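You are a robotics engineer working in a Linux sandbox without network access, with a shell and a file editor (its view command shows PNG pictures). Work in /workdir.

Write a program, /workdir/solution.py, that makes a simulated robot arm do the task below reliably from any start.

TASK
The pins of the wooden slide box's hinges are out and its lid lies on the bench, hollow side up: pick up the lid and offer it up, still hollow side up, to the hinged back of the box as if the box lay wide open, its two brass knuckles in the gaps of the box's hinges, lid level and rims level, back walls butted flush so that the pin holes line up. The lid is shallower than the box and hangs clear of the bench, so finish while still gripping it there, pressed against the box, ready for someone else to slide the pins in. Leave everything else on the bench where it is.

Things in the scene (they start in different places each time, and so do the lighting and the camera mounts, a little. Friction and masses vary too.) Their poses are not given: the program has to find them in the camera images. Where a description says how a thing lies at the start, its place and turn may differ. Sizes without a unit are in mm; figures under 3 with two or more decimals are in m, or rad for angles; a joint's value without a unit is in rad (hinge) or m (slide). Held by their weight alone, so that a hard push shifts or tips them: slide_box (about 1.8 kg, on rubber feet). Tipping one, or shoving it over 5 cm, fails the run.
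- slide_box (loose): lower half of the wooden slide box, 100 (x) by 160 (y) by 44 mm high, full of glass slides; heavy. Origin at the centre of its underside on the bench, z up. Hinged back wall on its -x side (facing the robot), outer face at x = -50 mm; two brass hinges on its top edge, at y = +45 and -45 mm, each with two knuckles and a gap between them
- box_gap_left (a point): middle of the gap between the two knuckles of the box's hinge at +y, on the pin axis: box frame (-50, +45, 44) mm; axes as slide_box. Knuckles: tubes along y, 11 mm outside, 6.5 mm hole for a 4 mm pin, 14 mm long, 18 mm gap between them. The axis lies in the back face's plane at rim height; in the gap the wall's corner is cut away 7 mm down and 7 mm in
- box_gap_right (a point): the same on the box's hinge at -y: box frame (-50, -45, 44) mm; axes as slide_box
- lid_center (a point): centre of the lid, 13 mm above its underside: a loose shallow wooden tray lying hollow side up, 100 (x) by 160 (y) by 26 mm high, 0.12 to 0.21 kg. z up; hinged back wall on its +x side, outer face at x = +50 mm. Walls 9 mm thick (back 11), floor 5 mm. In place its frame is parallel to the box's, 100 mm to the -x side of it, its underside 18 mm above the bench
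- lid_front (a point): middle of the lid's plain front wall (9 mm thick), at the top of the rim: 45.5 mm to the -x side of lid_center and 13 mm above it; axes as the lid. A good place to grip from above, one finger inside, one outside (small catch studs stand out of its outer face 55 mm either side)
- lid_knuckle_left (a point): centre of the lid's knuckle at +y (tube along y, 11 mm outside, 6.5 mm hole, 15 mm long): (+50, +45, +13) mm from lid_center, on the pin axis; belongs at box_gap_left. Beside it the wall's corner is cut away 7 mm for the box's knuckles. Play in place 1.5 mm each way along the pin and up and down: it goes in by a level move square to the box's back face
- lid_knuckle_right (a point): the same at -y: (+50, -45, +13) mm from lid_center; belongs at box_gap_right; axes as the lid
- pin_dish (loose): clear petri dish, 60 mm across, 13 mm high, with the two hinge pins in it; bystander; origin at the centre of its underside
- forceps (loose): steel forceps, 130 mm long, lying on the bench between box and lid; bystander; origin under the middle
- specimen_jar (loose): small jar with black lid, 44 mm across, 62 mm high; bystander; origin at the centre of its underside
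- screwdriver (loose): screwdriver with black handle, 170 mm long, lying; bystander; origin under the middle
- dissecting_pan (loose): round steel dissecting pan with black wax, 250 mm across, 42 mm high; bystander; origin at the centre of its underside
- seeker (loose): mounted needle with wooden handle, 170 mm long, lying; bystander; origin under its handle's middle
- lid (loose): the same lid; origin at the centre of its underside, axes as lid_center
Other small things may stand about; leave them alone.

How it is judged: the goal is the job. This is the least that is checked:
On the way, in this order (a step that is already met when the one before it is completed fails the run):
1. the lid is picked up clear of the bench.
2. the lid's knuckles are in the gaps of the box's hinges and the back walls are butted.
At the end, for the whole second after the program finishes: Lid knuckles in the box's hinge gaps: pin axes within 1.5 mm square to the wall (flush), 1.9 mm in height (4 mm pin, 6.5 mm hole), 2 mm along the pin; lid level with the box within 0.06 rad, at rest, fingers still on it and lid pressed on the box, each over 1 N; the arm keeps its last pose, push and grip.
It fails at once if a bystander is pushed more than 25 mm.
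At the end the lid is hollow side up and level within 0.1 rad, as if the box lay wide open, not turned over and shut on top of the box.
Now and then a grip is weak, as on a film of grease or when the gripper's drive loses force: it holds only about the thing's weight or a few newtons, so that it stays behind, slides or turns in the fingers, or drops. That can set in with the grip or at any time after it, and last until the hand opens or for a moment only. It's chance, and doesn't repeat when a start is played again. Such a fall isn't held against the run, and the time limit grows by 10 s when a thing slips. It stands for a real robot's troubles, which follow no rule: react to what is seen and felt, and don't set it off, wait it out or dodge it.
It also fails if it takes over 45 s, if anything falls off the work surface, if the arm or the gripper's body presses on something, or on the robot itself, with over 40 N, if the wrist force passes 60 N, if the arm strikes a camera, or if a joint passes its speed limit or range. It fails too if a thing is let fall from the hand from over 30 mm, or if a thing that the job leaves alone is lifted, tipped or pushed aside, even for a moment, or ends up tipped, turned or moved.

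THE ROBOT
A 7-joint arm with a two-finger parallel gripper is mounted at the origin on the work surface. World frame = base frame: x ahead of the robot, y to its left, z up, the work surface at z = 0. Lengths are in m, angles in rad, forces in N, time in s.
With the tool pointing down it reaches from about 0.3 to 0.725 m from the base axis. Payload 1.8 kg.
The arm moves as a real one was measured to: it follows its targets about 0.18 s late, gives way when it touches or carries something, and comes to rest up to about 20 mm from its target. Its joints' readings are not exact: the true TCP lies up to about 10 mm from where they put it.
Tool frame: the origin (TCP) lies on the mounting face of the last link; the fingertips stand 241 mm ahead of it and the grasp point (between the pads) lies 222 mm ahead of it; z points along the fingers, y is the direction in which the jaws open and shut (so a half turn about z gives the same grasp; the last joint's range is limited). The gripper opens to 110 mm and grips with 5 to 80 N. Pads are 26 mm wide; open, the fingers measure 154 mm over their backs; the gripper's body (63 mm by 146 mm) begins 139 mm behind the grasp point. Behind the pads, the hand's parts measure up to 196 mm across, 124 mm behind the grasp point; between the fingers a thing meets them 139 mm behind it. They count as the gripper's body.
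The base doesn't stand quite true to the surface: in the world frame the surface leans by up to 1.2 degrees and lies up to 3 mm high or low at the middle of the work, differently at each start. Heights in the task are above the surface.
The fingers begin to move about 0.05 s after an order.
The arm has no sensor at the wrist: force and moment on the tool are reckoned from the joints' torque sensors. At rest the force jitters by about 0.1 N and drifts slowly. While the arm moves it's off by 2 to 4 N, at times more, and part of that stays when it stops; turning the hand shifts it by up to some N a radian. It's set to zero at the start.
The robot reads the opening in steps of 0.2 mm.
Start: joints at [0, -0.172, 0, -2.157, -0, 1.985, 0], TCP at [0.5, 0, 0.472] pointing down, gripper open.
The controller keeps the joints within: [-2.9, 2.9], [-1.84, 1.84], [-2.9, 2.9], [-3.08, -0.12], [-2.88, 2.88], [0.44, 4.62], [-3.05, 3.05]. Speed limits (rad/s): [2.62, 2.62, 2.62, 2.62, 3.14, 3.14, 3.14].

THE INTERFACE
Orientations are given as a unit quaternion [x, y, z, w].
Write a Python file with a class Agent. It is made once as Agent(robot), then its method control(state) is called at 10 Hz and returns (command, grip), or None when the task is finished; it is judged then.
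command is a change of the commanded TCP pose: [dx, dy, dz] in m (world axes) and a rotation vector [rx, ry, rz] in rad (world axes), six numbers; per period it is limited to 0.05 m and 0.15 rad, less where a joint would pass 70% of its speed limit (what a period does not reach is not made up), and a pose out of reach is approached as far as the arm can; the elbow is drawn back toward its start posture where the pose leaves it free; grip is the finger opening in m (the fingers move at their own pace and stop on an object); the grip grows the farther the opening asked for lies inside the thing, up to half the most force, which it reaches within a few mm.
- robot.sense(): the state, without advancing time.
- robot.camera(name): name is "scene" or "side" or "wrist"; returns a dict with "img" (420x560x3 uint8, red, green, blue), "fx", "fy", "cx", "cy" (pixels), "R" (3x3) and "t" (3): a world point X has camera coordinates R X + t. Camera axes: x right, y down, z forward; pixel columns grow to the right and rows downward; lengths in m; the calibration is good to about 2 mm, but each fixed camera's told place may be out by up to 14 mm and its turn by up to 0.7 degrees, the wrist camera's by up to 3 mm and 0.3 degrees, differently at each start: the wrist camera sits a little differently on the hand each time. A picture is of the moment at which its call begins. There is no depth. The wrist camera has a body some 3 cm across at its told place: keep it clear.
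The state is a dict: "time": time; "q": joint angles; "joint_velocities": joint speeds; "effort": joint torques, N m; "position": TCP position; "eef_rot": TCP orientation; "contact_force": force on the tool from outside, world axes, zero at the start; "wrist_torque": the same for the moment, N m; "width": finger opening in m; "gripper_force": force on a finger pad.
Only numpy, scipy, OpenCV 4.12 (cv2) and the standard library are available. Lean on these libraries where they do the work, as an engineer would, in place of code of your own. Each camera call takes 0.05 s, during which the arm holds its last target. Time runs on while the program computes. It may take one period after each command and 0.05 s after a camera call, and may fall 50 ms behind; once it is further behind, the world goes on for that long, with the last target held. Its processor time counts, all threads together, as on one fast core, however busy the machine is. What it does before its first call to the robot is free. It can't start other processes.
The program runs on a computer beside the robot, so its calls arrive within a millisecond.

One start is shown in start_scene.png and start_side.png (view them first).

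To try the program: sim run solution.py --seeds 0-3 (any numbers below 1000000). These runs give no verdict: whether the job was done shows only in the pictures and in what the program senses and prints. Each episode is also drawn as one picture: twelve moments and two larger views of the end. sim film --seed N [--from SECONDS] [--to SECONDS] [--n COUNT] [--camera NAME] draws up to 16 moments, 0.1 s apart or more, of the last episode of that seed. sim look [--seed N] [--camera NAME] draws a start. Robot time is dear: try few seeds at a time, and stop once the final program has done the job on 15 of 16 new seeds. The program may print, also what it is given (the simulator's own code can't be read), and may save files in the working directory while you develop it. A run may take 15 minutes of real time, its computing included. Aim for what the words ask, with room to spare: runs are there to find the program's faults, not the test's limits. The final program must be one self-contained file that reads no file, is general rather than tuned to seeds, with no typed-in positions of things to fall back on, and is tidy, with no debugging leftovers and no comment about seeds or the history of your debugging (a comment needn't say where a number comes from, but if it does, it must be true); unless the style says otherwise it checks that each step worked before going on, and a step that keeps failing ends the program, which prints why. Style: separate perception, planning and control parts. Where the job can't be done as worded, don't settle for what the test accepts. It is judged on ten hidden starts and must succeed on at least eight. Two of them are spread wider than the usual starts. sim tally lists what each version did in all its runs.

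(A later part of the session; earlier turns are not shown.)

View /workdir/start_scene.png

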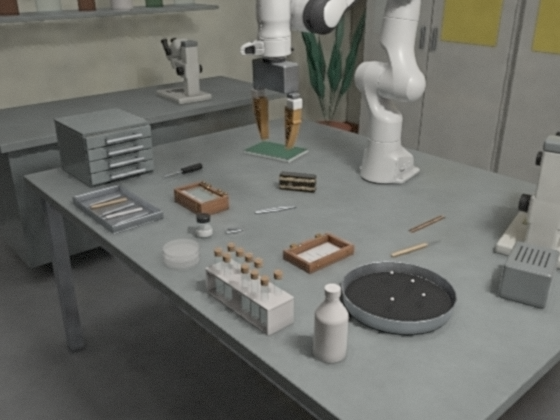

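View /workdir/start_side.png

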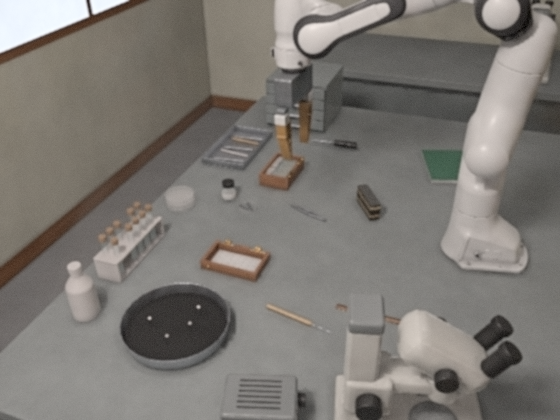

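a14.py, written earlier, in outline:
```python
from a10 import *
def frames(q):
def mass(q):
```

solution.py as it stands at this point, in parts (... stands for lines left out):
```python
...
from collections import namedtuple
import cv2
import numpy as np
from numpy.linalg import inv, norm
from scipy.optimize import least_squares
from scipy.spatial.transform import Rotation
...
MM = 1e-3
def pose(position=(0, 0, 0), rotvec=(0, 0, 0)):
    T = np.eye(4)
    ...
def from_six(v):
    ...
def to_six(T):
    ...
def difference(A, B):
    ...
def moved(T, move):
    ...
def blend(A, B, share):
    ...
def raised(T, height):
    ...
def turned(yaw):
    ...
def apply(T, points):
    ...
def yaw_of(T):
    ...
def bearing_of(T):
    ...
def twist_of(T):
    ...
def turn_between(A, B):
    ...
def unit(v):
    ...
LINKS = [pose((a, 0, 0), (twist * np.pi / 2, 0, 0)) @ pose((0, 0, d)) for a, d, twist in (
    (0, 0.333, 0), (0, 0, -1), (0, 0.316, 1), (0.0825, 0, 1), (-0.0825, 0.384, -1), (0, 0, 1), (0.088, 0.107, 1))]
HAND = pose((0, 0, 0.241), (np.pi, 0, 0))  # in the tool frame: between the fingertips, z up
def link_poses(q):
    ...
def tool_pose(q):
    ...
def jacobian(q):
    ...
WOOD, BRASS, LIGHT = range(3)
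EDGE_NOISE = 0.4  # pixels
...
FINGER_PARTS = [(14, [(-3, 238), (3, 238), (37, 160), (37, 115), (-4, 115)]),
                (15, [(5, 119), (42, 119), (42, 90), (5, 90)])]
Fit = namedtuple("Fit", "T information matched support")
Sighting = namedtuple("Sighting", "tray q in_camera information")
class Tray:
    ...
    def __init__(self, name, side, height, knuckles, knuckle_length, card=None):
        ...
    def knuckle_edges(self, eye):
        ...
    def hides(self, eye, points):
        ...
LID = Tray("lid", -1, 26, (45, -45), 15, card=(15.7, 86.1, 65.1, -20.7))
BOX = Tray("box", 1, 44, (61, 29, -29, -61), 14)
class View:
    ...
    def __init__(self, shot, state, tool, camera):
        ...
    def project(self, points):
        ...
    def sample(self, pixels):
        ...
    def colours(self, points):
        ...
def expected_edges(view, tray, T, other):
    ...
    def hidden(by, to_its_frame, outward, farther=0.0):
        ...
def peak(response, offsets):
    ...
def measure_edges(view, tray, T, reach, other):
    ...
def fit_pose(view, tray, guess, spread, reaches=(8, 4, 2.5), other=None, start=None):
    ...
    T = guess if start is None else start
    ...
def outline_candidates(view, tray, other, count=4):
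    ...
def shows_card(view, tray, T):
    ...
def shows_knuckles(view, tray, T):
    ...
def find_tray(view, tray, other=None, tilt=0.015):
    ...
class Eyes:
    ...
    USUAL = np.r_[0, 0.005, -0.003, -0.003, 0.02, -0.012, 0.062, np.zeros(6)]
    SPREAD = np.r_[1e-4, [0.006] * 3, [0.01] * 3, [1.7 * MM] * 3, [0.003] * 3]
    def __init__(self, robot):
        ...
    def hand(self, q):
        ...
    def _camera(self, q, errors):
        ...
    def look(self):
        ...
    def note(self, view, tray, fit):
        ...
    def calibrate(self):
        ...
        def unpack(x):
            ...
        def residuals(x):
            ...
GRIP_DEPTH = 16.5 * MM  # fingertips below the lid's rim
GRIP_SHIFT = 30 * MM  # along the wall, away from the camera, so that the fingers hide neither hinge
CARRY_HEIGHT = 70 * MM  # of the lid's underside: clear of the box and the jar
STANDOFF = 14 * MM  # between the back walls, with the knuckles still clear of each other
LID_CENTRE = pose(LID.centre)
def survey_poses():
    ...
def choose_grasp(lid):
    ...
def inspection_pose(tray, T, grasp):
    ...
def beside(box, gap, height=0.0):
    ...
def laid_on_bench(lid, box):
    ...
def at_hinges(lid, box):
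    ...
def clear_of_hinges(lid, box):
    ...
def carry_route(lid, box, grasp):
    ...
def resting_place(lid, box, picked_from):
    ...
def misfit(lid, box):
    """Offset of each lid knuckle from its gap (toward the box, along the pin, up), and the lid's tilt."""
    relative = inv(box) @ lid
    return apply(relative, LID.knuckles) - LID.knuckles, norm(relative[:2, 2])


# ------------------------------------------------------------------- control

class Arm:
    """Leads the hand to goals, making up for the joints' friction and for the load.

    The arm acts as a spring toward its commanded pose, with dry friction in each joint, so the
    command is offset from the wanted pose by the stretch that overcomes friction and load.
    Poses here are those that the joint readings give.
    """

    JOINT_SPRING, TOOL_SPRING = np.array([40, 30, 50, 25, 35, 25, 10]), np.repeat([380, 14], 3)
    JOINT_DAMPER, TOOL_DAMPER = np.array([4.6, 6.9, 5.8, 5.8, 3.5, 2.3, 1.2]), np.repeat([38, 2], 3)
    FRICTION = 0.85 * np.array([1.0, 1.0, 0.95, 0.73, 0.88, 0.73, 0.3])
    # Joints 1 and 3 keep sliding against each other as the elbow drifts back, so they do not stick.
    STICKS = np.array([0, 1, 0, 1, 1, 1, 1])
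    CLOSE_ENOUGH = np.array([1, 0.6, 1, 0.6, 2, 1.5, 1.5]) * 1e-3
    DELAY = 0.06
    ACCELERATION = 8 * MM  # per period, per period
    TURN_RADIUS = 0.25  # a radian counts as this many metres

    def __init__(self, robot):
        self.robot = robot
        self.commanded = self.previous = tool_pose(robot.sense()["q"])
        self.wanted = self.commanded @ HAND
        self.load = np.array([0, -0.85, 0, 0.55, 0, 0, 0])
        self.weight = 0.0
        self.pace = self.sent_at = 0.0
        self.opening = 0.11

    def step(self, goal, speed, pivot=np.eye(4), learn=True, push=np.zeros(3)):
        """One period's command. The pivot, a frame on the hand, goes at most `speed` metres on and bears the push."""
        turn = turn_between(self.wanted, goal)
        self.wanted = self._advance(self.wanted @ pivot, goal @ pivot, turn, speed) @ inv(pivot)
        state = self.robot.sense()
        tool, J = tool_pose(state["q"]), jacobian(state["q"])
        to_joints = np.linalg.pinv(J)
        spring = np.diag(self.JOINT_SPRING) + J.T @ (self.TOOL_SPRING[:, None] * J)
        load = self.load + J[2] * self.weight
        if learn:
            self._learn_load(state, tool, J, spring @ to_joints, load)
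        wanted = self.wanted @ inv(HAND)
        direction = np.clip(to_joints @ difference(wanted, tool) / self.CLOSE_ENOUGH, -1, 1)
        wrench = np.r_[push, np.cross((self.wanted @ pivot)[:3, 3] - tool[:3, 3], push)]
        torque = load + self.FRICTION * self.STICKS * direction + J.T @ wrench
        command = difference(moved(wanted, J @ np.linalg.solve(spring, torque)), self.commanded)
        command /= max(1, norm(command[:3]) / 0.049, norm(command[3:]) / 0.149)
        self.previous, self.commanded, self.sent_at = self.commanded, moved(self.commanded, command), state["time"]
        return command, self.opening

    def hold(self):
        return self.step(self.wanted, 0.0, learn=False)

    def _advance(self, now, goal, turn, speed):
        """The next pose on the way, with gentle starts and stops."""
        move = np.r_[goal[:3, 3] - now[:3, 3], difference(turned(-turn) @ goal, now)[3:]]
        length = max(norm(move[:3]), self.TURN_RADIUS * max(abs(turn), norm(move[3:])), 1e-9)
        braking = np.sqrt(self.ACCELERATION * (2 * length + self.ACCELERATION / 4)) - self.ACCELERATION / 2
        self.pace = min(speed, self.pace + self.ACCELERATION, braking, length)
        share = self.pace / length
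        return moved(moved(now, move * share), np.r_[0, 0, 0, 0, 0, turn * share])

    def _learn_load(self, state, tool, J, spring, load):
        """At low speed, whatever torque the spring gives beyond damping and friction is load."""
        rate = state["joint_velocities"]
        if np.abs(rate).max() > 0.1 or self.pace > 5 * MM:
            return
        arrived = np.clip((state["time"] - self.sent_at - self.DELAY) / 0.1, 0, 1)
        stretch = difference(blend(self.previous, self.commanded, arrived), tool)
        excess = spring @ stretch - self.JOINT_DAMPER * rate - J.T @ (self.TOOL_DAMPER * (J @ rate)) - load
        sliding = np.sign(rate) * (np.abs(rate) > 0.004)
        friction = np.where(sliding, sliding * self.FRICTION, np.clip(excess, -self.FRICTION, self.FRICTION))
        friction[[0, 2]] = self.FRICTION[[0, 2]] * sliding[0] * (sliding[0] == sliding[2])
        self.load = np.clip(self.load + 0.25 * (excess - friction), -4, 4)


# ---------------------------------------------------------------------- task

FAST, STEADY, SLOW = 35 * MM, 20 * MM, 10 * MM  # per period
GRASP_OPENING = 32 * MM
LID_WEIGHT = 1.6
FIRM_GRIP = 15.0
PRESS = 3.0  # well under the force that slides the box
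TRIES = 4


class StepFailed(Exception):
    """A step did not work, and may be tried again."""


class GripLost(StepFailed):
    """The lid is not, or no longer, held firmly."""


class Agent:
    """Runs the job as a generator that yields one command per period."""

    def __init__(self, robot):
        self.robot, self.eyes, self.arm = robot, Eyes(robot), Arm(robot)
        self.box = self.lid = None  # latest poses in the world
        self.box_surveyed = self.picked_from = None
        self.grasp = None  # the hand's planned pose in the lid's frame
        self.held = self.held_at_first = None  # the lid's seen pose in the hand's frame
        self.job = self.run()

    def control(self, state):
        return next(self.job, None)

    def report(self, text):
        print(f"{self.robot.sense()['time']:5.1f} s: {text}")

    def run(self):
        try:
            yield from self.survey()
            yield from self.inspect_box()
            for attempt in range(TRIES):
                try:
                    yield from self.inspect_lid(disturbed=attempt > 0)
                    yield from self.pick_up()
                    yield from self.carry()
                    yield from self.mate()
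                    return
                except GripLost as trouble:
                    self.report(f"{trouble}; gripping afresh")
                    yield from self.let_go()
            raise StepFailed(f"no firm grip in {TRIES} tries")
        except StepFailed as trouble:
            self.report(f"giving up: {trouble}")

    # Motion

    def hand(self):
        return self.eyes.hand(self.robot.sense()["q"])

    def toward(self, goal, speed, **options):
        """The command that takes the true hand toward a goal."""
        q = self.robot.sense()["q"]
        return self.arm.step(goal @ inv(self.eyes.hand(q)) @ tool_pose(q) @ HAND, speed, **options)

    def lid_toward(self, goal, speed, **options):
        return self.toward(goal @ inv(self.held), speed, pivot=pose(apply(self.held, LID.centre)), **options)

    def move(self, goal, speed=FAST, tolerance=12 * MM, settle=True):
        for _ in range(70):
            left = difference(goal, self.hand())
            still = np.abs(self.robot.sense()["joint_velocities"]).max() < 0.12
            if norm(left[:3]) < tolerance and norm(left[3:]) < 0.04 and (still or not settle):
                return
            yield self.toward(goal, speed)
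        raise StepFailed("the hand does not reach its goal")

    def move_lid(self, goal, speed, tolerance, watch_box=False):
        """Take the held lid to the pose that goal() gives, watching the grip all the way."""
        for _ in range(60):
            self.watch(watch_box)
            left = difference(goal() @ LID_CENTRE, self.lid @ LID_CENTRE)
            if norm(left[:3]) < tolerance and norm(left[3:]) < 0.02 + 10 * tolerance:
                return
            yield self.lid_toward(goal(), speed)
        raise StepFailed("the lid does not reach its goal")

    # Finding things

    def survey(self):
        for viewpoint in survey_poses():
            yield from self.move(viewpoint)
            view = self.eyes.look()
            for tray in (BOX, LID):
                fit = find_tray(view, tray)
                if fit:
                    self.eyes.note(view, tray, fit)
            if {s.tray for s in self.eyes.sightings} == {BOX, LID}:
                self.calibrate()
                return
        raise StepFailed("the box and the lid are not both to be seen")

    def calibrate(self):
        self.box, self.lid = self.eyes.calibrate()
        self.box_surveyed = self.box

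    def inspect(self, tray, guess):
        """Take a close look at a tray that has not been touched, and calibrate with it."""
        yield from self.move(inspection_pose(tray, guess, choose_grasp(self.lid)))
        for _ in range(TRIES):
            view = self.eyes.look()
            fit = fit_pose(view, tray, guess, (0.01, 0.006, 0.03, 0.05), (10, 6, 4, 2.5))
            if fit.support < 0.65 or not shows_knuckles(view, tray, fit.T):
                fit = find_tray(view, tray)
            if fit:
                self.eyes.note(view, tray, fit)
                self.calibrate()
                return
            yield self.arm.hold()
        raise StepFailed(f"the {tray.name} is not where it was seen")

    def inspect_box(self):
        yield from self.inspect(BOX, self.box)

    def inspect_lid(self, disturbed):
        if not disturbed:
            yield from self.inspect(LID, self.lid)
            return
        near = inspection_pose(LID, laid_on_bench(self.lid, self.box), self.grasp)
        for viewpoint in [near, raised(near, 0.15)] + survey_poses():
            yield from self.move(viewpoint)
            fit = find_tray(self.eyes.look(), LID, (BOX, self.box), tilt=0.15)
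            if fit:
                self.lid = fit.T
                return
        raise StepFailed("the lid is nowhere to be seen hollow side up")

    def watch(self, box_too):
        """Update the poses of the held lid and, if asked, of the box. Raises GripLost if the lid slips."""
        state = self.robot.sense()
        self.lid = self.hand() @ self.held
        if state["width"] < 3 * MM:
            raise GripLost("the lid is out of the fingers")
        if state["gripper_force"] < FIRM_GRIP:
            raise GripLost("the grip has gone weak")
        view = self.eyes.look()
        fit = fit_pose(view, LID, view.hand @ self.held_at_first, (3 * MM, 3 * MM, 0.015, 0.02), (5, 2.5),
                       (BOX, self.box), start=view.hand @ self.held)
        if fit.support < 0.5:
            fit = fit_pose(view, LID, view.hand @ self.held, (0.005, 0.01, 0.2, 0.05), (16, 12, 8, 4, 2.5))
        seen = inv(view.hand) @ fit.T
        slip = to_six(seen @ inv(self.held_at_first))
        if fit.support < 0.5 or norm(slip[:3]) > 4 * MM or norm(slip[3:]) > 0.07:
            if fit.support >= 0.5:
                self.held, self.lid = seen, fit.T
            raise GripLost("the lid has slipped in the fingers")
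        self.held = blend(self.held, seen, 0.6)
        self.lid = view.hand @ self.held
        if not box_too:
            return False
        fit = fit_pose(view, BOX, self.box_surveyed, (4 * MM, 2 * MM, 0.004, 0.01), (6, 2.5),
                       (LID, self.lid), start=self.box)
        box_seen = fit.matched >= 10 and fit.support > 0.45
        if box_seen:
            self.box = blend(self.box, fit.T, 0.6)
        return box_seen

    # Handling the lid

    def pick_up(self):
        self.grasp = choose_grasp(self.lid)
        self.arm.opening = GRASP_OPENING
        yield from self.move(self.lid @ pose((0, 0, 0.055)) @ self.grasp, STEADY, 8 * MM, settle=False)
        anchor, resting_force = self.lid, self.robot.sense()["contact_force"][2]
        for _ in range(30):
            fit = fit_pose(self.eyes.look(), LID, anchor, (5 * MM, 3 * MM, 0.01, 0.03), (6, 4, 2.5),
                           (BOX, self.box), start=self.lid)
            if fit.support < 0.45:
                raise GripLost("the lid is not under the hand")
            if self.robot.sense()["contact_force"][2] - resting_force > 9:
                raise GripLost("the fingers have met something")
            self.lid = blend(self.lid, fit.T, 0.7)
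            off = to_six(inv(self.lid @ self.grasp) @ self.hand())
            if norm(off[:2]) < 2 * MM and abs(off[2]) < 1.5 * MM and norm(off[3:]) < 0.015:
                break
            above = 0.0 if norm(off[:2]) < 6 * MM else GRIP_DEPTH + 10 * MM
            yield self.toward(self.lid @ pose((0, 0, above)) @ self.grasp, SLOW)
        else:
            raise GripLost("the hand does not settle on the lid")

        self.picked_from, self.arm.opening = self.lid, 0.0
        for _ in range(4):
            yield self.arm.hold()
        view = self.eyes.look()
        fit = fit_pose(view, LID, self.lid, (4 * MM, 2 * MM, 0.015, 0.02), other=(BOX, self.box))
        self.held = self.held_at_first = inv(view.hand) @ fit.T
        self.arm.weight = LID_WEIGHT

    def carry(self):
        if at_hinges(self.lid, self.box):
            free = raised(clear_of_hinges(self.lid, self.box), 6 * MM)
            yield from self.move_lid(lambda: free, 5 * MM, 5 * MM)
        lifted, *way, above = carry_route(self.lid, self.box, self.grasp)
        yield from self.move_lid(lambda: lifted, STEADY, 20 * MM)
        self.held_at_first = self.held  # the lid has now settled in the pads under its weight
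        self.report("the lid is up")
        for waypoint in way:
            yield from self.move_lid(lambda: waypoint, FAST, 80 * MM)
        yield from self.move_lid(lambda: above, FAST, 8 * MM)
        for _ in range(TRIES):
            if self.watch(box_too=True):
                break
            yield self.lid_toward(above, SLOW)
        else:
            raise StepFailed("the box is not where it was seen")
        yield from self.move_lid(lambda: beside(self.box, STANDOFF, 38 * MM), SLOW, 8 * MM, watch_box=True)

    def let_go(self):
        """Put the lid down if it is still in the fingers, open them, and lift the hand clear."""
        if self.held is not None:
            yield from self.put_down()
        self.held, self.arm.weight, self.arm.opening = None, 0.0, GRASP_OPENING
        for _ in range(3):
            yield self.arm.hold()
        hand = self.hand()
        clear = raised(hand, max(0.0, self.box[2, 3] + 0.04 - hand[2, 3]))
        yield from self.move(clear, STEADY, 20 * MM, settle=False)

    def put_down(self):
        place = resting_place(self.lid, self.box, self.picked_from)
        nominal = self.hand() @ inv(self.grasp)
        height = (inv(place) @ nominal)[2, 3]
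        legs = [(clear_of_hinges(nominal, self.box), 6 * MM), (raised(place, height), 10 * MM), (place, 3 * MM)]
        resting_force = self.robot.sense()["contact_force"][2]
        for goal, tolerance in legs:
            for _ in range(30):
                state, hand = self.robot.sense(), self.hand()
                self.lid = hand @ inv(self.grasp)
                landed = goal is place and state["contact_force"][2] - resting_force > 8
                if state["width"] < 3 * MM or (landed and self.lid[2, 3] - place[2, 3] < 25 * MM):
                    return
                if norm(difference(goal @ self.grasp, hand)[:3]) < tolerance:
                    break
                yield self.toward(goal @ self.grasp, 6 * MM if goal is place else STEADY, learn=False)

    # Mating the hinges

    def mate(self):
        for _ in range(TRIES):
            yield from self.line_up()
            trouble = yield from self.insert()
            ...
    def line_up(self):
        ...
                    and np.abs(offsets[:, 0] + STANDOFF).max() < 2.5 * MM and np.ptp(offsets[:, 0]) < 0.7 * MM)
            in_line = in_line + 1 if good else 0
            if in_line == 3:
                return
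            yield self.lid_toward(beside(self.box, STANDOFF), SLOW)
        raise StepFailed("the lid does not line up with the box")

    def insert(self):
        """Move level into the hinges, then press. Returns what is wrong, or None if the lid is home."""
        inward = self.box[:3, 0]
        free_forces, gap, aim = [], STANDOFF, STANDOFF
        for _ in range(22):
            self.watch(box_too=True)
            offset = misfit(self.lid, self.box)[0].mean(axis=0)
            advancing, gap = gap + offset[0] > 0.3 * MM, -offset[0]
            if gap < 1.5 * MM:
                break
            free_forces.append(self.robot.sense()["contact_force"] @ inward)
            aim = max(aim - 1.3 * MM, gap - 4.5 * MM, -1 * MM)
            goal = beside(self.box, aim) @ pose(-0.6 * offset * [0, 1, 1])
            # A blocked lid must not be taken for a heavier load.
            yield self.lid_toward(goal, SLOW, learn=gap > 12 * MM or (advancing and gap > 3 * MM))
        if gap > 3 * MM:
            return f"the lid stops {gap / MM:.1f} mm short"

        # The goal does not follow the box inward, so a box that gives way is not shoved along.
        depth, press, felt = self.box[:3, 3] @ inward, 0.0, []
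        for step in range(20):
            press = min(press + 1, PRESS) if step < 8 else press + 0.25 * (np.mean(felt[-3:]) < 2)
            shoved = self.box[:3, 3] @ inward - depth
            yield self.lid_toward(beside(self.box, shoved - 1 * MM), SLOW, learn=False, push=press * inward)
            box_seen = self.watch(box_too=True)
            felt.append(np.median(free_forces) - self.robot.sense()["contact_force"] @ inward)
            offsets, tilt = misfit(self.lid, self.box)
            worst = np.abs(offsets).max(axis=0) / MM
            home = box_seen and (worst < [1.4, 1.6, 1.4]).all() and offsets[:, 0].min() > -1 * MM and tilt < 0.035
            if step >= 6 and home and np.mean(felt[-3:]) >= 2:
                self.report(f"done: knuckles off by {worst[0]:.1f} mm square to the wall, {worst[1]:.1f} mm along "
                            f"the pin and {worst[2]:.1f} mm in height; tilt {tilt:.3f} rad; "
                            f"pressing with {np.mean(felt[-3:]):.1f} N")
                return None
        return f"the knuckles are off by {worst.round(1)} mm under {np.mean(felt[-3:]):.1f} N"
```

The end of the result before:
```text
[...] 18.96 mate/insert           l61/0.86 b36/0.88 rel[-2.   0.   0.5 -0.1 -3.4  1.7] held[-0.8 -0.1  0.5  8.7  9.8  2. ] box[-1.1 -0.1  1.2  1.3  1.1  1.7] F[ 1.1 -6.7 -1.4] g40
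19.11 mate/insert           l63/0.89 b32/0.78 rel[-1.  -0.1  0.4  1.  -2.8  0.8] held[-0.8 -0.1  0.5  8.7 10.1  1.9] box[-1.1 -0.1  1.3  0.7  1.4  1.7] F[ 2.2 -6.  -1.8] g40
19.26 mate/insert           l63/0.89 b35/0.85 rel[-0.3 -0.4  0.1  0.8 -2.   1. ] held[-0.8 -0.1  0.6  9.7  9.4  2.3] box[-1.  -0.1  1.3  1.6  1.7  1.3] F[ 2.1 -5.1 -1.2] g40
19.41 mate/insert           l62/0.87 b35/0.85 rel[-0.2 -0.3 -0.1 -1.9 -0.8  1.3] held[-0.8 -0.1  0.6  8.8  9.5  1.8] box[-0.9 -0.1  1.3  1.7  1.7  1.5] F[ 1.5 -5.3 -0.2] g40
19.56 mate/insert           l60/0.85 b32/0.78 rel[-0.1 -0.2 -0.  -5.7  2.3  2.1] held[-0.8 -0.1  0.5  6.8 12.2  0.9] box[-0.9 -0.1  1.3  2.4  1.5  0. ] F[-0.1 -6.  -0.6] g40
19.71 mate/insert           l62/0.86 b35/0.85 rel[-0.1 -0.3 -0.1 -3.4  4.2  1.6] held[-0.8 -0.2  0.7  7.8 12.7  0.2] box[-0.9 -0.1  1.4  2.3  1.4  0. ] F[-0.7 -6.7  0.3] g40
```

```bash
cd /workdir; cat > rp.py <<'E'
import a14,dv,solution as S,numpy as np,sys
from a14 import dyn,mass,ik,fk,Q0
np.set_printoptions(precision=1,suppress=True,linewidth=220)
R=dv.load('d/r_1799219524632584976.pk'); P=np.load('P.npy')[None]
tr=[(r['st'],r['c']) for r in R]; t,Q=a14.targets(tr,.098); q=Q[:1].copy(); v=q*0; now=0; m=0
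for r in R[1:]:
    st=r['st']; J=fk(q[0])[1];M=mass(q[0])
    while now<st['time']-.006:
        q,v=dyn(P,J,M,q,v,np.array([[np.interp(now-P[0,0],t,Q[:,j]) for j in range(7)]]),.0125,-J[2]*1.4*(now>8.5)); now+=.0125
    if st['time']>9 and st['time']<17.5: print('%.2f'%st['time'],S.difference(S.tool_pose(st['q'])@S.HAND,S.tool_pose(q[0])@S.HAND)*1e3,r['load'],st['q']*10,st['joint_velocities']*100)
E
python3 rp.py
```

```text
9.11 [ 1.3  0.8 -1.1  2.2 -2.6 -2.3] [-0.  -0.9 -0.1  0.6  0.  -0.   0. ] [ -4.2   5.7  -0.5 -15.4   0.4  21.2 -10.9] [-0.8 -5.9  0.4 -0.8  0.  -1.5 -0. ]
9.26 [ 1.6  0.4 -1.5  1.9 -2.7 -3.2] [-0.  -0.9 -0.1  0.6  0.  -0.   0. ] [ -4.2   5.5  -0.5 -15.7   0.4  21.3 -10.8] [  0.2 -18.3   2.5 -36.4   0.1  16.1  16.2]
9.41 [ 1.2  0.6 -2.2  2.3 -1.  -2.7] [-0.  -0.9 -0.1  0.6  0.  -0.   0. ] [ -4.1   5.1  -0.5 -16.5   0.4  21.7 -10.4] [  8.2 -36.6  -0.2 -64.5   0.1  24.2  27.6]
9.56 [ 0.7  0.5 -2.1  1.1  0.8 -1.5] [-0.  -0.9 -0.1  0.6  0.  -0.   0. ] [ -3.9   4.4  -0.5 -17.7   0.3  22.1  -9.8] [ 14.5 -54.2  -0.  -83.9  -5.5  26.5  41.4]
9.71 [ 0.5  0.8 -1.5  0.5  1.2 -0.1] [-0.  -0.9 -0.1  0.6  0.  -0.   0. ] [ -3.7   3.5  -0.5 -19.1   0.2  22.5  -9.1] [ 17.  -63.7   0.  -92.   -4.   25.6  46.7]
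9.86 [ 0.2  1.1 -0.8  0.5  0.9  0.9] [-0.  -0.9 -0.1  0.6  0.  -0.   0. ] [ -3.4   2.5  -0.5 -20.5   0.2  23.   -8.3] [ 16.1 -64.7   0.2 -89.9  -4.2  23.5  47.1]
10.01 [-0.3  1.1 -0.5  0.3  0.7  1.4] [-0.  -0.9 -0.1  0.6  0.  -0.   0. ] [ -3.2   1.5  -0.5 -21.8   0.1  23.3  -7.5] [ 11.  -57.9   4.5 -78.   -3.9  19.8  42.7]
10.21 [-1.1  1.2 -0.3 -0.1  1.   3.3] [-0.  -0.9 -0.1  0.6  0.  -0.   0. ] [ -3.1   0.5  -0.3 -23.1   0.1  23.7  -6.8] [  4.9 -36.    4.7 -45.3  -0.2  10.5  38.2]
10.36 [-0.7 -0.2 -0.2 -0.6  0.  -0.8] [-0.  -0.9 -0.1  0.6  0.  -0.   0. ] [ -3.    0.   -0.2 -23.8   0.   23.8  -5.6] [ 10.9 -32.1  14.6 -41.   -2.8   9.6  90.6]
10.51 [-0.1 -0.8 -0.3 -0.5 -0.6 -0.2] [-0.  -0.9 -0.1  0.6  0.  -0.   0. ] [ -2.7  -0.5   0.1 -24.4  -0.   24.   -3.8] [ 18.9 -37.1  26.2 -44.7   0.3   6.4 119.2]
10.66 [ 0.2 -0.3 -0.1 -0.1 -0.5  2.2] [-0.  -0.9 -0.1  0.6  0.  -0.   0. ] [ -2.5  -1.1   0.6 -25.1  -0.   24.   -1.7] [ 20.5 -39.7  31.7 -43.    0.1   3.1 126.9]
10.81 [ 0.  -0.4  0.3 -1.3 -0.3  4. ] [-0.  -0.9 -0.1  0.6  0.  -0.   0. ] [ -2.1  -1.7   1.1 -25.7   0.1  24.1   0.4] [ 21.  -37.3  32.5 -37.5  14.2   1.7 122.6]
10.96 [ 0.  -1.   0.7 -1.6 -0.9  3.1] [-0.  -0.9 -0.1  0.6  0.  -0.   0. ] [ -1.9  -2.2   1.7 -26.2   0.4  24.1   2.5] [ 20.1 -32.2  38.8 -29.5  16.9   0.  125.9]
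11.11 [ 0.1 -1.7  0.9 -2.1 -1.5  2.7] [-0.  -0.9 -0.1  0.6  0.  -0.   0. ] [ -1.6  -2.7   2.4 -26.6   0.7  24.1   4.6] [ 21.5 -24.9  41.8 -20.6  19.3   0.  127.6]
11.26 [ 0.3 -2.2  0.9 -2.4 -1.9  2.4] [-0.  -0.9 -0.1  0.6  0.  -0.   0. ] [ -1.2  -3.    3.1 -26.9   1.   24.1   6.7] [ 22.3 -16.3  43.4 -11.1  19.9   0.1 129.3]
11.41 [-0.4 -2.8  0.9 -3.1  0.9  2.1] [-0.  -0.9 -0.1  0.6  0.  -0.   0. ] [ -0.9  -3.1   3.7 -26.9   1.4  24.    8.8] [ 21.2  -8.   43.9  -0.   19.5  -7.9 129.7]
11.56 [-0.5 -2.8  1.  -2.5  2.1  1.6] [-0.  -0.9 -0.1  0.6  0.  -0.   0. ] [ -0.7  -3.2   4.5 -26.9   1.7  23.9  11. ] [ 12.3  -1.7  51.4   3.4  16.1  -1.  130.4]
11.71 [-1.  -3.   0.3 -3.4  5.8  2. ] [-0.  -0.9 -0.1  0.6  0.  -0.   0. ] [ -0.6  -3.1   5.4 -26.7   1.8  23.9  13.1] [  2.2  10.6  53.9  21.4   7.4  -4.  131.3]
11.86 [-0.3 -4.8 -0.  -7.6  6.3  7.7] [-0.  -0.9 -0.1  0.6  0.  -0.   0. ] [ -0.6  -2.9   6.2 -26.3   1.9  23.9  15.3] [ -0.2  20.9  50.8  28.6  -0.2  -2.1 130.9]
12.01 [-0.  -6.9 -0.7 -9.9  6.6 16.7] [-0.  -0.9 -0.1  0.6  0.  -0.   0. ] [ -0.6  -2.5   7.  -25.8   1.9  23.8  17.5] [ -0.   27.7  46.6  30.7  -0.9  -0.  124.5]
12.16 [-1.5 -6.9 -1.1 -7.2 10.5 18.6] [-0.  -0.9 -0.1  0.6  0.  -0.   0. ] [ -0.6  -2.    7.6 -25.3   1.4  23.8  19.6] [  0.   32.4  32.7  30.5 -36.5  -0.1 121.1]
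12.31 [ -1.4  -8.4  -0.9 -10.7   9.4  19.9] [-0.  -0.9 -0.1  0.6  0.  -0.   0. ] [ -0.6  -1.5   7.9 -24.9   0.9  23.8  21.3] [  5.6  31.   11.8  25.5 -27.4   0.   84.5]
12.46 [ -0.3  -9.8  -0.5 -10.9   9.   17.7] [-0.  -0.9 -0.1  0.6  0.  -0.   0. ] [ -0.4  -1.1   8.  -24.6   0.5  23.8  22.3] [  9.7  22.8   0.   16.9 -14.8   0.   47.2]
12.61 [ 0.1 -9.  -0.8 -8.9  8.  16.9] [-0.  -0.9 -0.1  0.6  0.  -0.   0. ] [ -0.3  -0.9   7.9 -24.4   0.4  23.9  22.8] [11.4  9.6 -7.2  4.9 -2.5  2.6 15.2]
12.76 [-0.6 -8.  -1.1 -8.4  7.5 15.5] [-0.  -0.9 -0.1  0.6  0.  -0.   0. ] [ -0.   -0.8   7.7 -24.4   0.4  23.9  22.9] [ 14.6   2.  -15.    0.   -1.1   0.8   3.1]
13.01 [-0.8 -7.8 -1.  -8.8  7.  14.1] [-0.  -0.9 -0.1  0.6  0.  -0.   0. ] [  0.3  -0.8   7.4 -24.4   0.4  23.9  22.9] [ 6.4  0.7 -6.7 -0.1 -2.9  1.   1.6]
13.16 [ -0.7  -8.1  -0.7 -10.5   4.9  14.1] [-0.  -0.9 -0.1  0.6  0.  -0.   0. ] [  0.4  -0.7   7.2 -24.4   0.2  24.   23. ] [  9.5  11.  -14.3   2.4 -15.2   6.9   6.2]
13.31 [ -0.6  -8.3  -0.5 -11.8   3.5  14.6] [-0.  -0.9 -0.1  0.6  0.  -0.   0. ] [  0.6  -0.5   6.9 -24.3  -0.1  24.1  23.1] [  9.1  20.  -17.4   6.1 -16.    8.4   4.6]
13.46 [ -0.5  -8.2  -0.7 -10.4   5.5  14.4] [-0.  -0.9 -0.1  0.6  0.  -0.   0. ] [  0.8  -0.2   6.6 -24.2  -0.2  24.2  23.2] [ 11.7  13.2 -15.8   5.1  -4.4   2.9   0.5]
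13.61 [-0.4 -8.2 -1.1 -9.2  7.1 14. ] [-0.  -0.9 -0.1  0.6  0.  -0.   0. ] [  1.   -0.1   6.4 -24.2  -0.3  24.2  23.2] [ 14.1   4.  -13.5   2.7  -0.9  -0.    1.1]
13.76 [-0.5 -8.2 -1.2 -9.4  7.1 13.8] [-0.  -0.9 -0.1  0.6  0.  -0.   0. ] [  1.2  -0.    6.2 -24.1  -0.3  24.2  23.2] [ 14.5  -0.1 -12.4   1.   -1.2  -0.1   2.3]
13.91 [-0.6 -7.9 -1.1 -9.5  6.9 14.1] [-0.  -0.9 -0.1  0.6  0.  -0.   0. ] [  1.5  -0.    6.  -24.1  -0.3  24.2  23.2] [ 13.4   0.  -12.5  -0.1   0.   -0.    0.6]
14.11 [-0.7 -7.8 -1.1 -9.3  6.9 13.9] [-0.  -0.9 -0.1  0.6  0.  -0.   0. ] [  1.7  -0.    5.7 -24.1  -0.3  24.2  23.2] [ 8.   0.2 -8.3  0.  -1.   0.1  1. ]
14.26 [-0.3 -8.  -0.6 -9.9  5.4 13.7] [-0.  -0.9 -0.1  0.6  0.  -0.   0. ] [  1.9   0.    5.5 -24.1  -0.4  24.3  23.3] [ 10.8   8.6 -11.   -0.1  -8.9   7.7   7. ]
14.41 [-0.3 -8.1 -0.3 -9.6  5.  13.9] [-0.  -0.9 -0.1  0.6  0.  -0.   0. ] [  2.1   0.2   5.3 -24.2  -0.6  24.5  23.5] [ 11.4  14.2 -12.2  -7.  -12.3  17.9   9.5]
14.56 [ -0.7  -8.6  -0.5 -10.4   5.8  14.3] [-0.  -0.9 -0.1  0.6  0.  -0.   0. ] [  2.3   0.4   5.1 -24.3  -0.8  24.8  23.6] [ 11.4  16.6 -12.4  -5.  -11.7  16.9   8.8]
14.71 [ -0.7  -8.7  -0.5 -10.6   5.9  14.5] [-0.  -0.9 -0.1  0.6  0.  -0.   0. ] [  2.5   0.7   4.9 -24.3  -1.   25.1  23.8] [ 11.2  15.4 -12.1  -0.8  -7.6  11.5   5.1]
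14.86 [-0.9 -8.4 -0.8 -9.4  7.1 14.8] [-0.  -0.9 -0.1  0.6  0.  -0.   0. ] [  2.6   0.8   4.7 -24.3  -1.   25.2  23.8] [ 10.    4.8 -10.5   0.4   0.    3.3  -0.1]
15.01 [-0.7 -8.1 -0.8 -8.9  7.1 14.7] [-0.  -0.9 -0.1  0.6  0.  -0.   0. ] [  2.8   0.9   4.6 -24.3  -1.   25.2  23.8] [10.1 -0.1 -9.6  1.4 -0.1  0.  -0. ]
15.16 [-0.5 -7.8 -0.6 -8.7  6.7 15. ] [ 0.1 -0.9  0.3  0.8  0.   0.1  0.1] [  3.    0.9   4.4 -24.3  -1.   25.2  23.8] [ 9.3 -0.  -8.8  0.9  0.1  0.  -0. ]
15.31 [-0.5 -7.8 -0.7 -9.2  6.4 15.7] [ 0.2 -0.9  0.7  0.9  0.   0.2  0.1] [  3.1   0.9   4.3 -24.3  -1.   25.2  23.8] [ 8.1  0.1 -7.9  0.   1.9  0.1  0.1]
15.46 [-0.5 -7.9 -0.8 -9.5  6.5 15.7] [ 0.2 -0.9  0.7  0.9  0.   0.2  0.1] [  3.3   0.9   4.1 -24.3  -1.   25.2  23.8] [ 8.8 -0.  -8.3  0.1  2.5  0.   0.1]
15.61 [-0.4 -8.  -0.9 -9.5  6.3 15.6] [ 0.2 -0.9  0.7  0.9  0.   0.2  0.1] [  3.4   0.9   4.  -24.3  -0.9  25.2  23.8] [ 9.4  0.1 -7.9  0.9  1.7  0.6  0. ]
15.76 [-0.2 -7.9 -0.9 -9.4  5.9 15.6] [ 0.2 -0.9  0.7  0.9  0.   0.2  0.1] [  3.6   0.9   3.9 -24.3  -0.9  25.2  23.8] [ 9.3  0.  -7.8  0.2  0.9  1.5  0. ]
15.91 [-0.2 -7.8 -1.  -9.4  5.9 15.8] [ 0.3 -0.9  0.9  1.1  0.1  0.3  0.1] [  3.7   0.9   3.7 -24.3  -0.9  25.2  23.8] [ 8.2 -0.  -7.7  0.1  2.1 -0.   0. ]
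16.06 [-0.3 -7.8 -1.1 -9.4  6.  15.5] [ 0.4 -0.9  1.1  1.1  0.1  0.3  0.2] [  3.9   0.9   3.6 -24.3  -0.8  25.2  23.8] [ 7.6  0.  -7.8  0.4  1.2  0.  -0. ]
16.21 [-0.3 -7.7 -1.  -9.2  6.2 15.1] [ 0.5 -0.9  1.3  1.2  0.1  0.4  0.2] [  4.    0.9   3.5 -24.3  -0.8  25.2  23.8] [ 7.4 -0.1 -7.4  0.1  0.   0.1  0. ]
16.36 [-0.2 -7.9 -1.  -9.4  5.9 14.9] [ 0.5 -0.9  1.4  1.3  0.1  0.4  0.2] [  4.1   0.9   3.3 -24.3  -0.8  25.2  23.8] [ 8.4 -0.4 -7.1  0.4  0.1  0.   0. ]
16.51 [-0.3 -7.8 -0.8 -9.1  6.1 14. ] [ 0.6 -0.9  1.4  1.3  0.1  0.5  0.2] [  4.2   0.8   3.2 -24.3  -0.8  25.2  23.8] [ 7.2 -0.7 -6.   0.1  1.9  0.2 -0. ]
16.66 [-0.6 -7.6 -0.7 -8.6  6.8 12.6] [ 0.6 -0.9  1.5  1.3  0.2  0.5  0.2] [  4.4   0.8   3.1 -24.3  -0.8  25.2  23.8] [ 7.1 -0.1 -6.3 -0.   1.5  1.   0.1]
16.81 [-0.4 -7.8 -0.7 -9.4  5.9 14.1] [ 0.6 -0.9  1.5  1.3  0.2  0.5  0.2] [  4.5   0.8   3.  -24.3  -0.8  25.2  23.8] [ 6.8 -0.1 -6.4 -0.   2.1  1.   0.1]
16.96 [-0.3 -7.9 -0.8 -9.7  5.7 14.2] [ 0.6 -0.9  1.5  1.3  0.2  0.5  0.2] [  4.6   0.8   2.9 -24.3  -0.7  25.3  23.8] [ 6.2  0.1 -5.9  0.   0.9  0.6  0.1]
17.11 [-0.6 -7.7 -0.8 -9.   6.8 13.1] [ 0.6 -1.   1.5  1.3  0.2  0.5  0.3] [  4.7   0.8   2.8 -24.3  -0.7  25.3  23.7] [ 5.  -0.3 -5.4 -0.1  2.6  0.3 -5.6]
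17.26 [-0.7 -7.6 -0.8 -8.7  6.9 12.4] [ 0.6 -1.   1.5  1.3  0.2  0.6  0.3] [  4.8   0.8   2.7 -24.3  -0.7  25.3  23.7] [ 5.6 -0.  -5.9 -0.1 -0.1  0.4  0. ]
17.41 [-0.7 -7.7 -0.8 -8.9  6.9 12.2] [ 0.7 -1.   1.5  1.3  0.2  0.6  0.3] [  4.9   0.8   2.6 -24.3  -0.7  25.3  23.7] [ 6.7 -0.1 -6.5 -0.   0.1 -0.2 -0. ]
```

```bash
cd /workdir; python3 - <<'E'
s=open('solution.py').read()
def rep(a,b):
    global s
    assert s.count(a)==1,(a,s.count(a)); s=s.replace(a,b)
rep("command /= max(1, norm(command[:3]) / 0.049, norm(command[3:]) / 0.149)","""# Stay inside the controller's limits, so that the commanded pose remains known.
        command /= max(1, norm(command[:3]) / 0.049, norm(command[3:]) / 0.149,
                       np.abs(to_joints @ command / self.JOINT_STEP).max())""")
rep("    DELAY = 0.06\n","    JOINT_STEP = 0.055 * np.array([2.62, 2.62, 2.62, 2.62, 3.14, 3.14, 3.14])\n    DELAY = 0.06\n")
rep('''    def _advance(self''','''    def is_slow(self):
        state = self.robot.sense()
        speed = jacobian(state["q"]) @ state["joint_velocities"]
        return norm(speed[:3]) < 0.045 and norm(speed[3:]) < 0.12

    def _advance(self''')
rep('''        if learn:
''','''        if learn and self.pace < 5 * MM and self.is_slow():
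''')
rep('''        if np.abs(rate).max() > 0.1 or self.pace > 5 * MM:
            return
''','')
rep('''            still = np.abs(self.robot.sense()["joint_velocities"]).max() < 0.12
''','')
rep("(still or not settle)","(not settle or self.arm.is_slow())")
a=s.index("    def put_down"); b=s.index("    # Mating the hinges")
s=s[:a]+'''    def put_down(self):
        """Lower a slipping lid onto the bench, as long as it stays in the fingers."""
        lid = self.hand() @ inv(self.grasp)
        place = resting_place(lid, self.box, self.picked_from)
        for goal in (clear_of_hinges(lid, self.box), raised(place, lid[2, 3] - place[2, 3]), place):
            stalled = 0
            for _ in range(40):
                self.lid = self.hand() @ inv(self.grasp)
                left = norm(difference(goal, self.lid)[:3])
                if self.robot.sense()["width"] < 3 * MM:
                    return
                # A lid that has slid down in the fingers meets the bench early.
                stalled = stalled + 1 if left < 20 * MM and self.arm.is_slow() else 0
                if left < (3 * MM if goal is place else 8 * MM) or stalled > 3:
                    break
                yield self.toward(goal @ self.grasp, 6 * MM if goal is place else STEADY, learn=False)

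'''+s[b:]
open('solution.py','w').write(s)
E
cat > play.py <<'E'
_A2=Agent
class Agent(_A2):
    def mate(s):
        yield from _A2.mate(s)
        for ax,sg in ((2,1),(2,-1),(1,1),(1,-1)):
            d=np.zeros(3); d[ax]=sg*.0045; seen=[]
            for i in range(17):
                yield s.lid_toward(beside(s.box,.001)@pose(d*min(1,(i+1)/7)),SLOW,learn=False); s.watch(True); seen.append(misfit(s.lid,s.box)[0]*1e3)
            print('xyz'[ax],sg,np.array(seen)[::2,:,ax].mean(1),np.mean(seen[-3:],0).tolist().__repr__()[:0],np.mean(seen[-3:],0).ravel(),s.robot.sense()['contact_force']@s.box[:3,:3])
E
cat solution.py devtail.py play.py > dev2.py; sim run dev2.py --seeds 3,6,8
```

```text
seed 3: ran (28.42 s, 0.27 s of it while the program computed)
  peaks (forces smoothed over 0.04 s; joint_speed as a share of its limit): {'wrist_N': 4.3, 'joint_speed': 0.42}
  printed:
      8.4 s: the lid is up
     16.9 s: done: knuckles off by 0.6 mm square to the wall, 0.1 mm along the pin and 0.7 mm in height; tilt 0.004 rad; pressing with 2.4 N
    z 1 [-0.4 -0.6  0.5  0.3  1.   0.8  1.3  1.2  1.6]  [-2.7  1.2  1.7 -2.4  1.2  1.1] [ 1.2 -4.6 -4.1]
    z -1 [ 1.6 -0.7 -2.6 -3.4 -3.4 -2.9 -2.7 -2.6 -2.6]  [-0.7 -0.2 -2.6 -0.9 -0.2 -2.5] [-0.4 -2.9 -2.3]
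    y 1 [-0.3  0.6  1.6  1.6  1.6  1.6  1.6  1.5  1.6]  [-0.4  1.5 -0.5 -0.8  1.6 -0.7] [ 0.2 -3.1 -3.6]
    y -1 [ 1.5 -0.2 -1.5 -1.5 -1.5 -1.4 -1.4 -1.5 -1.4]  [-1.1 -1.4 -0.4 -0.7 -1.4 -0.8] [-0.5 -0.9 -4.2]
    file d/r_1799219690924856927.pk cal [  0.    2.2  -2.7  -1.2  21.1 -12.4  60.5   0.1  -0.   -0.5   0.1   0.   -0.2]
seed 6: ran (30.84 s, 0.19 s of it while the program computed)
  peaks (forces smoothed over 0.04 s; joint_speed as a share of its limit): {'wrist_N': 4.11, 'joint_speed': 0.59}
  printed:
      9.0 s: the lid is up
     19.3 s: done: knuckles off by 0.4 mm square to the wall, 0.4 mm along the pin and 0.1 mm in height; tilt 0.001 rad; pressing with 3.3 N
    z 1 [-0.1  0.1  1.2  1.5  1.7  1.7  1.9  1.9  1.9]  [-1.6  0.2  1.8 -1.5  0.2  2. ] [ 1.5 -7.4 -1.9]
    z -1 [ 2.  -0.3 -2.1 -2.  -2.1 -2.  -2.1 -2.  -2. ]  [-0.8 -0.  -2.  -1.  -0.  -2. ] [ 1.  -9.1  0.1]
    y 1 [-0.   1.5  1.6  1.7  1.6  1.6  1.5  1.6  1.6]  [-1.3  1.6 -0.8 -1.5  1.6 -0.4] [ 2.2 -6.8 -0.5]
    y -1 [ 1.6 -0.1 -0.7 -1.5 -1.5 -1.4 -1.5 -1.4 -1.4]  [-0.6 -1.4 -0.2 -0.3 -1.4 -0.3] [ 1.5 -5.7 -2.2]
    file d/r_1799219691244156317.pk cal [-0.   5.3 -3.5 -3.9 20.7 -9.9 61.6 -0.3 -0.5 -0.1  1.1 -0.4 -0.1]
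seed 8: ran (29.37 s, 0.22 s of it while the program computed)
  peaks (forces smoothed over 0.04 s; joint_speed as a share of its limit): {'wrist_N': 3.94, 'joint_speed': 0.51}
  printed:
      8.6 s: the lid is up
     17.9 s: done: knuckles off by 0.1 mm square to the wall, 0.5 mm along the pin and 0.3 mm in height; tilt 0.005 rad; pressing with 4.9 N
    z 1 [-0.1 -0.3  1.   1.5  1.8  1.7  1.7  1.7  1.6]  [-1.2 -0.1  1.5 -1.  -0.1  1.6] [-1.4 10.  -3. ]
    z -1 [ 1.6 -0.3 -2.1 -2.2 -2.2 -2.2 -2.2 -1.8 -1.8]  [-0.5  0.6 -1.8 -0.5  0.6 -1.8] [-2.3  8.7  0.2]
    y 1 [0.7 0.9 1.6 1.5 1.5 1.5 1.5 1.5 1.5]  [-1.1  1.5 -0.5 -1.2  1.5 -0.4] [-0.   8.  -2.1]
    y -1 [ 1.5  1.2  0.6 -0.6 -1.3 -1.4 -1.3 -1.4 -1.4]  [-1.7 -1.4 -1.1 -1.4 -1.4 -0.8] [-0.3 10.6 -1.8]
    file d/r_1799219691487349742.pk cal [ -0.    1.8  -4.   -3.4  23.9 -13.   58.9  -0.6  -0.7  -0.7   1.5  -0.9  -0.4]
seed 3 drawn, picture: /workdir/pics/film_19_3.png
seed 6 drawn, picture: /workdir/pics/film_19_6.png
seed 8 drawn, picture: /workdir/pics/film_19_8.png
3 run
```

```bash
cd /workdir; python3 - <<'E'
s=open('solution.py').read()
def rep(a,b):
    global s
    assert s.count(a)==1,(a,s.count(a)); s=s.replace(a,b)
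s=s.replace("GripLost","GraspFailed")
rep('"""The lid is not, or no longer, held firmly."""','"""The lid was not caught, or is no longer held firmly."""')
rep('''        fit = fit_pose(view, BOX, self.box_surveyed, (4 * MM, 2 * MM, 0.004, 0.01), (6, 2.5),
                       (LID, self.lid), start=self.box)
        box_seen = fit.matched >= 10 and fit.support > 0.45
        if box_seen:
            self.box = blend(self.box, fit.T, 0.6)
        return box_seen
''','''        for reaches, spread in (((6, 2.5), (4 * MM, 2 * MM, 0.004, 0.01)), ((18, 12, 6, 2.5), (0.015, 2 * MM, 0.004, 0.06))):
            fit = fit_pose(view, BOX, self.box_surveyed, spread, reaches, (LID, self.lid), start=self.box)
            if fit.matched >= 12 and fit.support > 0.5:
                self.box = blend(self.box, fit.T, 0.6)
                return True
        return False
''')
rep('''            goal = beside(self.box, aim) @ pose(-0.6 * offset * [0, 1, 1])
''','')
rep("yield self.lid_toward(goal, SLOW, learn=gap > 12 * MM or (advancing and gap > 3 * MM))","yield self.lid_toward(self.steered(aim), SLOW, learn=gap > 12 * MM or (advancing and gap > 3 * MM))")
rep("yield self.lid_toward(beside(self.box, shoved - 1 * MM), SLOW","yield self.lid_toward(self.steered(shoved - 1 * MM), SLOW")
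rep('''    def insert(self):''','''    def steered(self, gap):
        """The lid's goal at a gap behind the box, overdone a little against its present sideways and height error."""
        return beside(self.box, gap) @ pose(-0.6 * misfit(self.lid, self.box)[0].mean(axis=0) * [0, 1, 1])

    def insert(self):''')
rep("[1.4, 1.6, 1.4]","[1.4, 1.3, 1.1]")
open('solution.py','w').write(s)
E
cat > inj.py <<'E'
_A2=Agent
class Agent(_A2):
    n=0; on=0
    def control(s,st):
        c=super().control(st)
        if c is None: return c
        if s.held is not None and s.on==0:
            r=to_six(inv(s.box)@s.lid)
            if COND: s.on=1; print('inject',st['time'],r*1e3)
        if s.on==1:
            if c[1]>.02: s.on=2
            else: c=(c[0],WIDTH)
        return c
E
i=0; for t in "abs(r[1])<.2 and r[2]>.04|0.0088|9" "abs(r[0])<.004 and abs(r[2])<.003|0.0088|10" "abs(r[1])<.25 and r[2]>.04|0.0082|11" "abs(r[0])<.02 and abs(r[1])<.01 and r[2]<.025|0.0088|12"; do IFS='|' read c w sd <<< "$t"; i=$((i+1)); (cat solution.py devtail.py; sed "s/COND/$c/; s/WIDTH/$w/" inj.py) > inj$i.py; sim run inj$i.py --seeds $sd; done
```

```text
seed 9: ran (31.77 s, 0.42 s of it while the program computed)
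  peaks (forces smoothed over 0.04 s; joint_speed as a share of its limit): {'wrist_N': 4.3, 'joint_speed': 0.43}
  printed:
      8.5 s: the lid is up
    inject 10.6167 [ -31.6  186.8   51.7    8.9    8.9 1250.8]
     10.8 s: the grip has gone weak; gripping afresh
     18.6 s: the grip has gone weak; gripping afresh
     23.5 s: the lid is up
     30.5 s: done: knuckles off by 0.4 mm square to the wall, 0.5 mm along the pin and 0.7 mm in height; tilt 0.003 rad; pressing with 4.5 N
    file d/r_1799219838915112526.pk cal [ -0.    2.3  -3.   -1.   23.8 -14.2  61.9  -0.3   0.1  -0.3  -0.4  -0.6  -0.1]
seed 9 drawn, picture: /workdir/pics/film_20_9.png
1 run
seed 10: ran (37.66 s, 0.31 s of it while the program computed)
  peaks (forces smoothed over 0.04 s; joint_speed as a share of its limit): {'wrist_N': 4.24, 'joint_speed': 0.54}
  printed:
      8.1 s: the grip has gone weak; gripping afresh
     12.8 s: the lid is up
    inject 19.9583 [-3.7 -0.4 -0.3 -1.5 -2.8  0.6]
     20.1 s: the grip has gone weak; gripping afresh
     25.1 s: the grip has gone weak; gripping afresh
     29.8 s: the lid is up
     36.4 s: done: knuckles off by 0.3 mm square to the wall, 0.4 mm along the pin and 0.6 mm in height; tilt 0.009 rad; pressing with 4.2 N
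    file d/r_1799219944547544508.pk cal [-0.   1.8 -3.3 -0.5 19.1 -7.1 62.7  0.5 -0.4 -0.5  0.8  0.5  0.1]
seed 10 drawn, picture: /workdir/pics/film_21_10.png
1 run
seed 11: ran (45.38 s, 0.38 s of it while the program computed)
  peaks (forces smoothed over 0.04 s; joint_speed as a share of its limit): {'wrist_N': 3.78, 'joint_speed': 0.42}
  printed:
      8.6 s: the lid is up
    inject 10.7167 [  31.6 -236.7   55.6    7.7   -2.3 -537.7]
     10.9 s: the grip has gone weak; gripping afresh
     22.6 s: the lid is up
     29.4 s: the lid stops 10.4 mm short; backing off
     34.2 s: the lid stops 10.4 mm short; backing off
     38.9 s: the lid stops 10.4 mm short; backing off
     44.1 s: the lid stops 10.4 mm short; backing off
     44.1 s: giving up: the knuckles do not go home in 4 tries
    file d/r_1799220043426660269.pk cal [-0.   1.6 -3.4 -0.7 21.4 -9.8 62.9 -0.2  0.1 -0.5  0.1 -0.3  0.1]
seed 11 drawn, picture: /workdir/pics/film_22_11.png
1 run
seed 12: ran (33.97 s, 0.37 s of it while the program computed)
  peaks (forces smoothed over 0.04 s; joint_speed as a share of its limit): {'wrist_N': 2.41, 'joint_speed': 0.57}
  printed:
      8.2 s: the lid is up
     11.7 s: the lid has slipped in the fingers; gripping afresh
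     20.8 s: the grip has gone weak; gripping afresh
     25.4 s: the lid has slipped in the fingers; gripping afresh
    inject 30.2167 [-20.    2.5  -6.3   1.4  24.5   5.9]
     30.4 s: the grip has gone weak; gripping afresh
     32.7 s: giving up: no firm grip in 4 tries
    file d/r_1799220208463656508.pk cal [  0.    5.1  -2.9  -3.4  20.4 -12.8  61.4  -0.   -0.   -0.   -0.   -0.1  -0.1]
seed 12 drawn, picture: /workdir/pics/film_23_12.png
1 run
```

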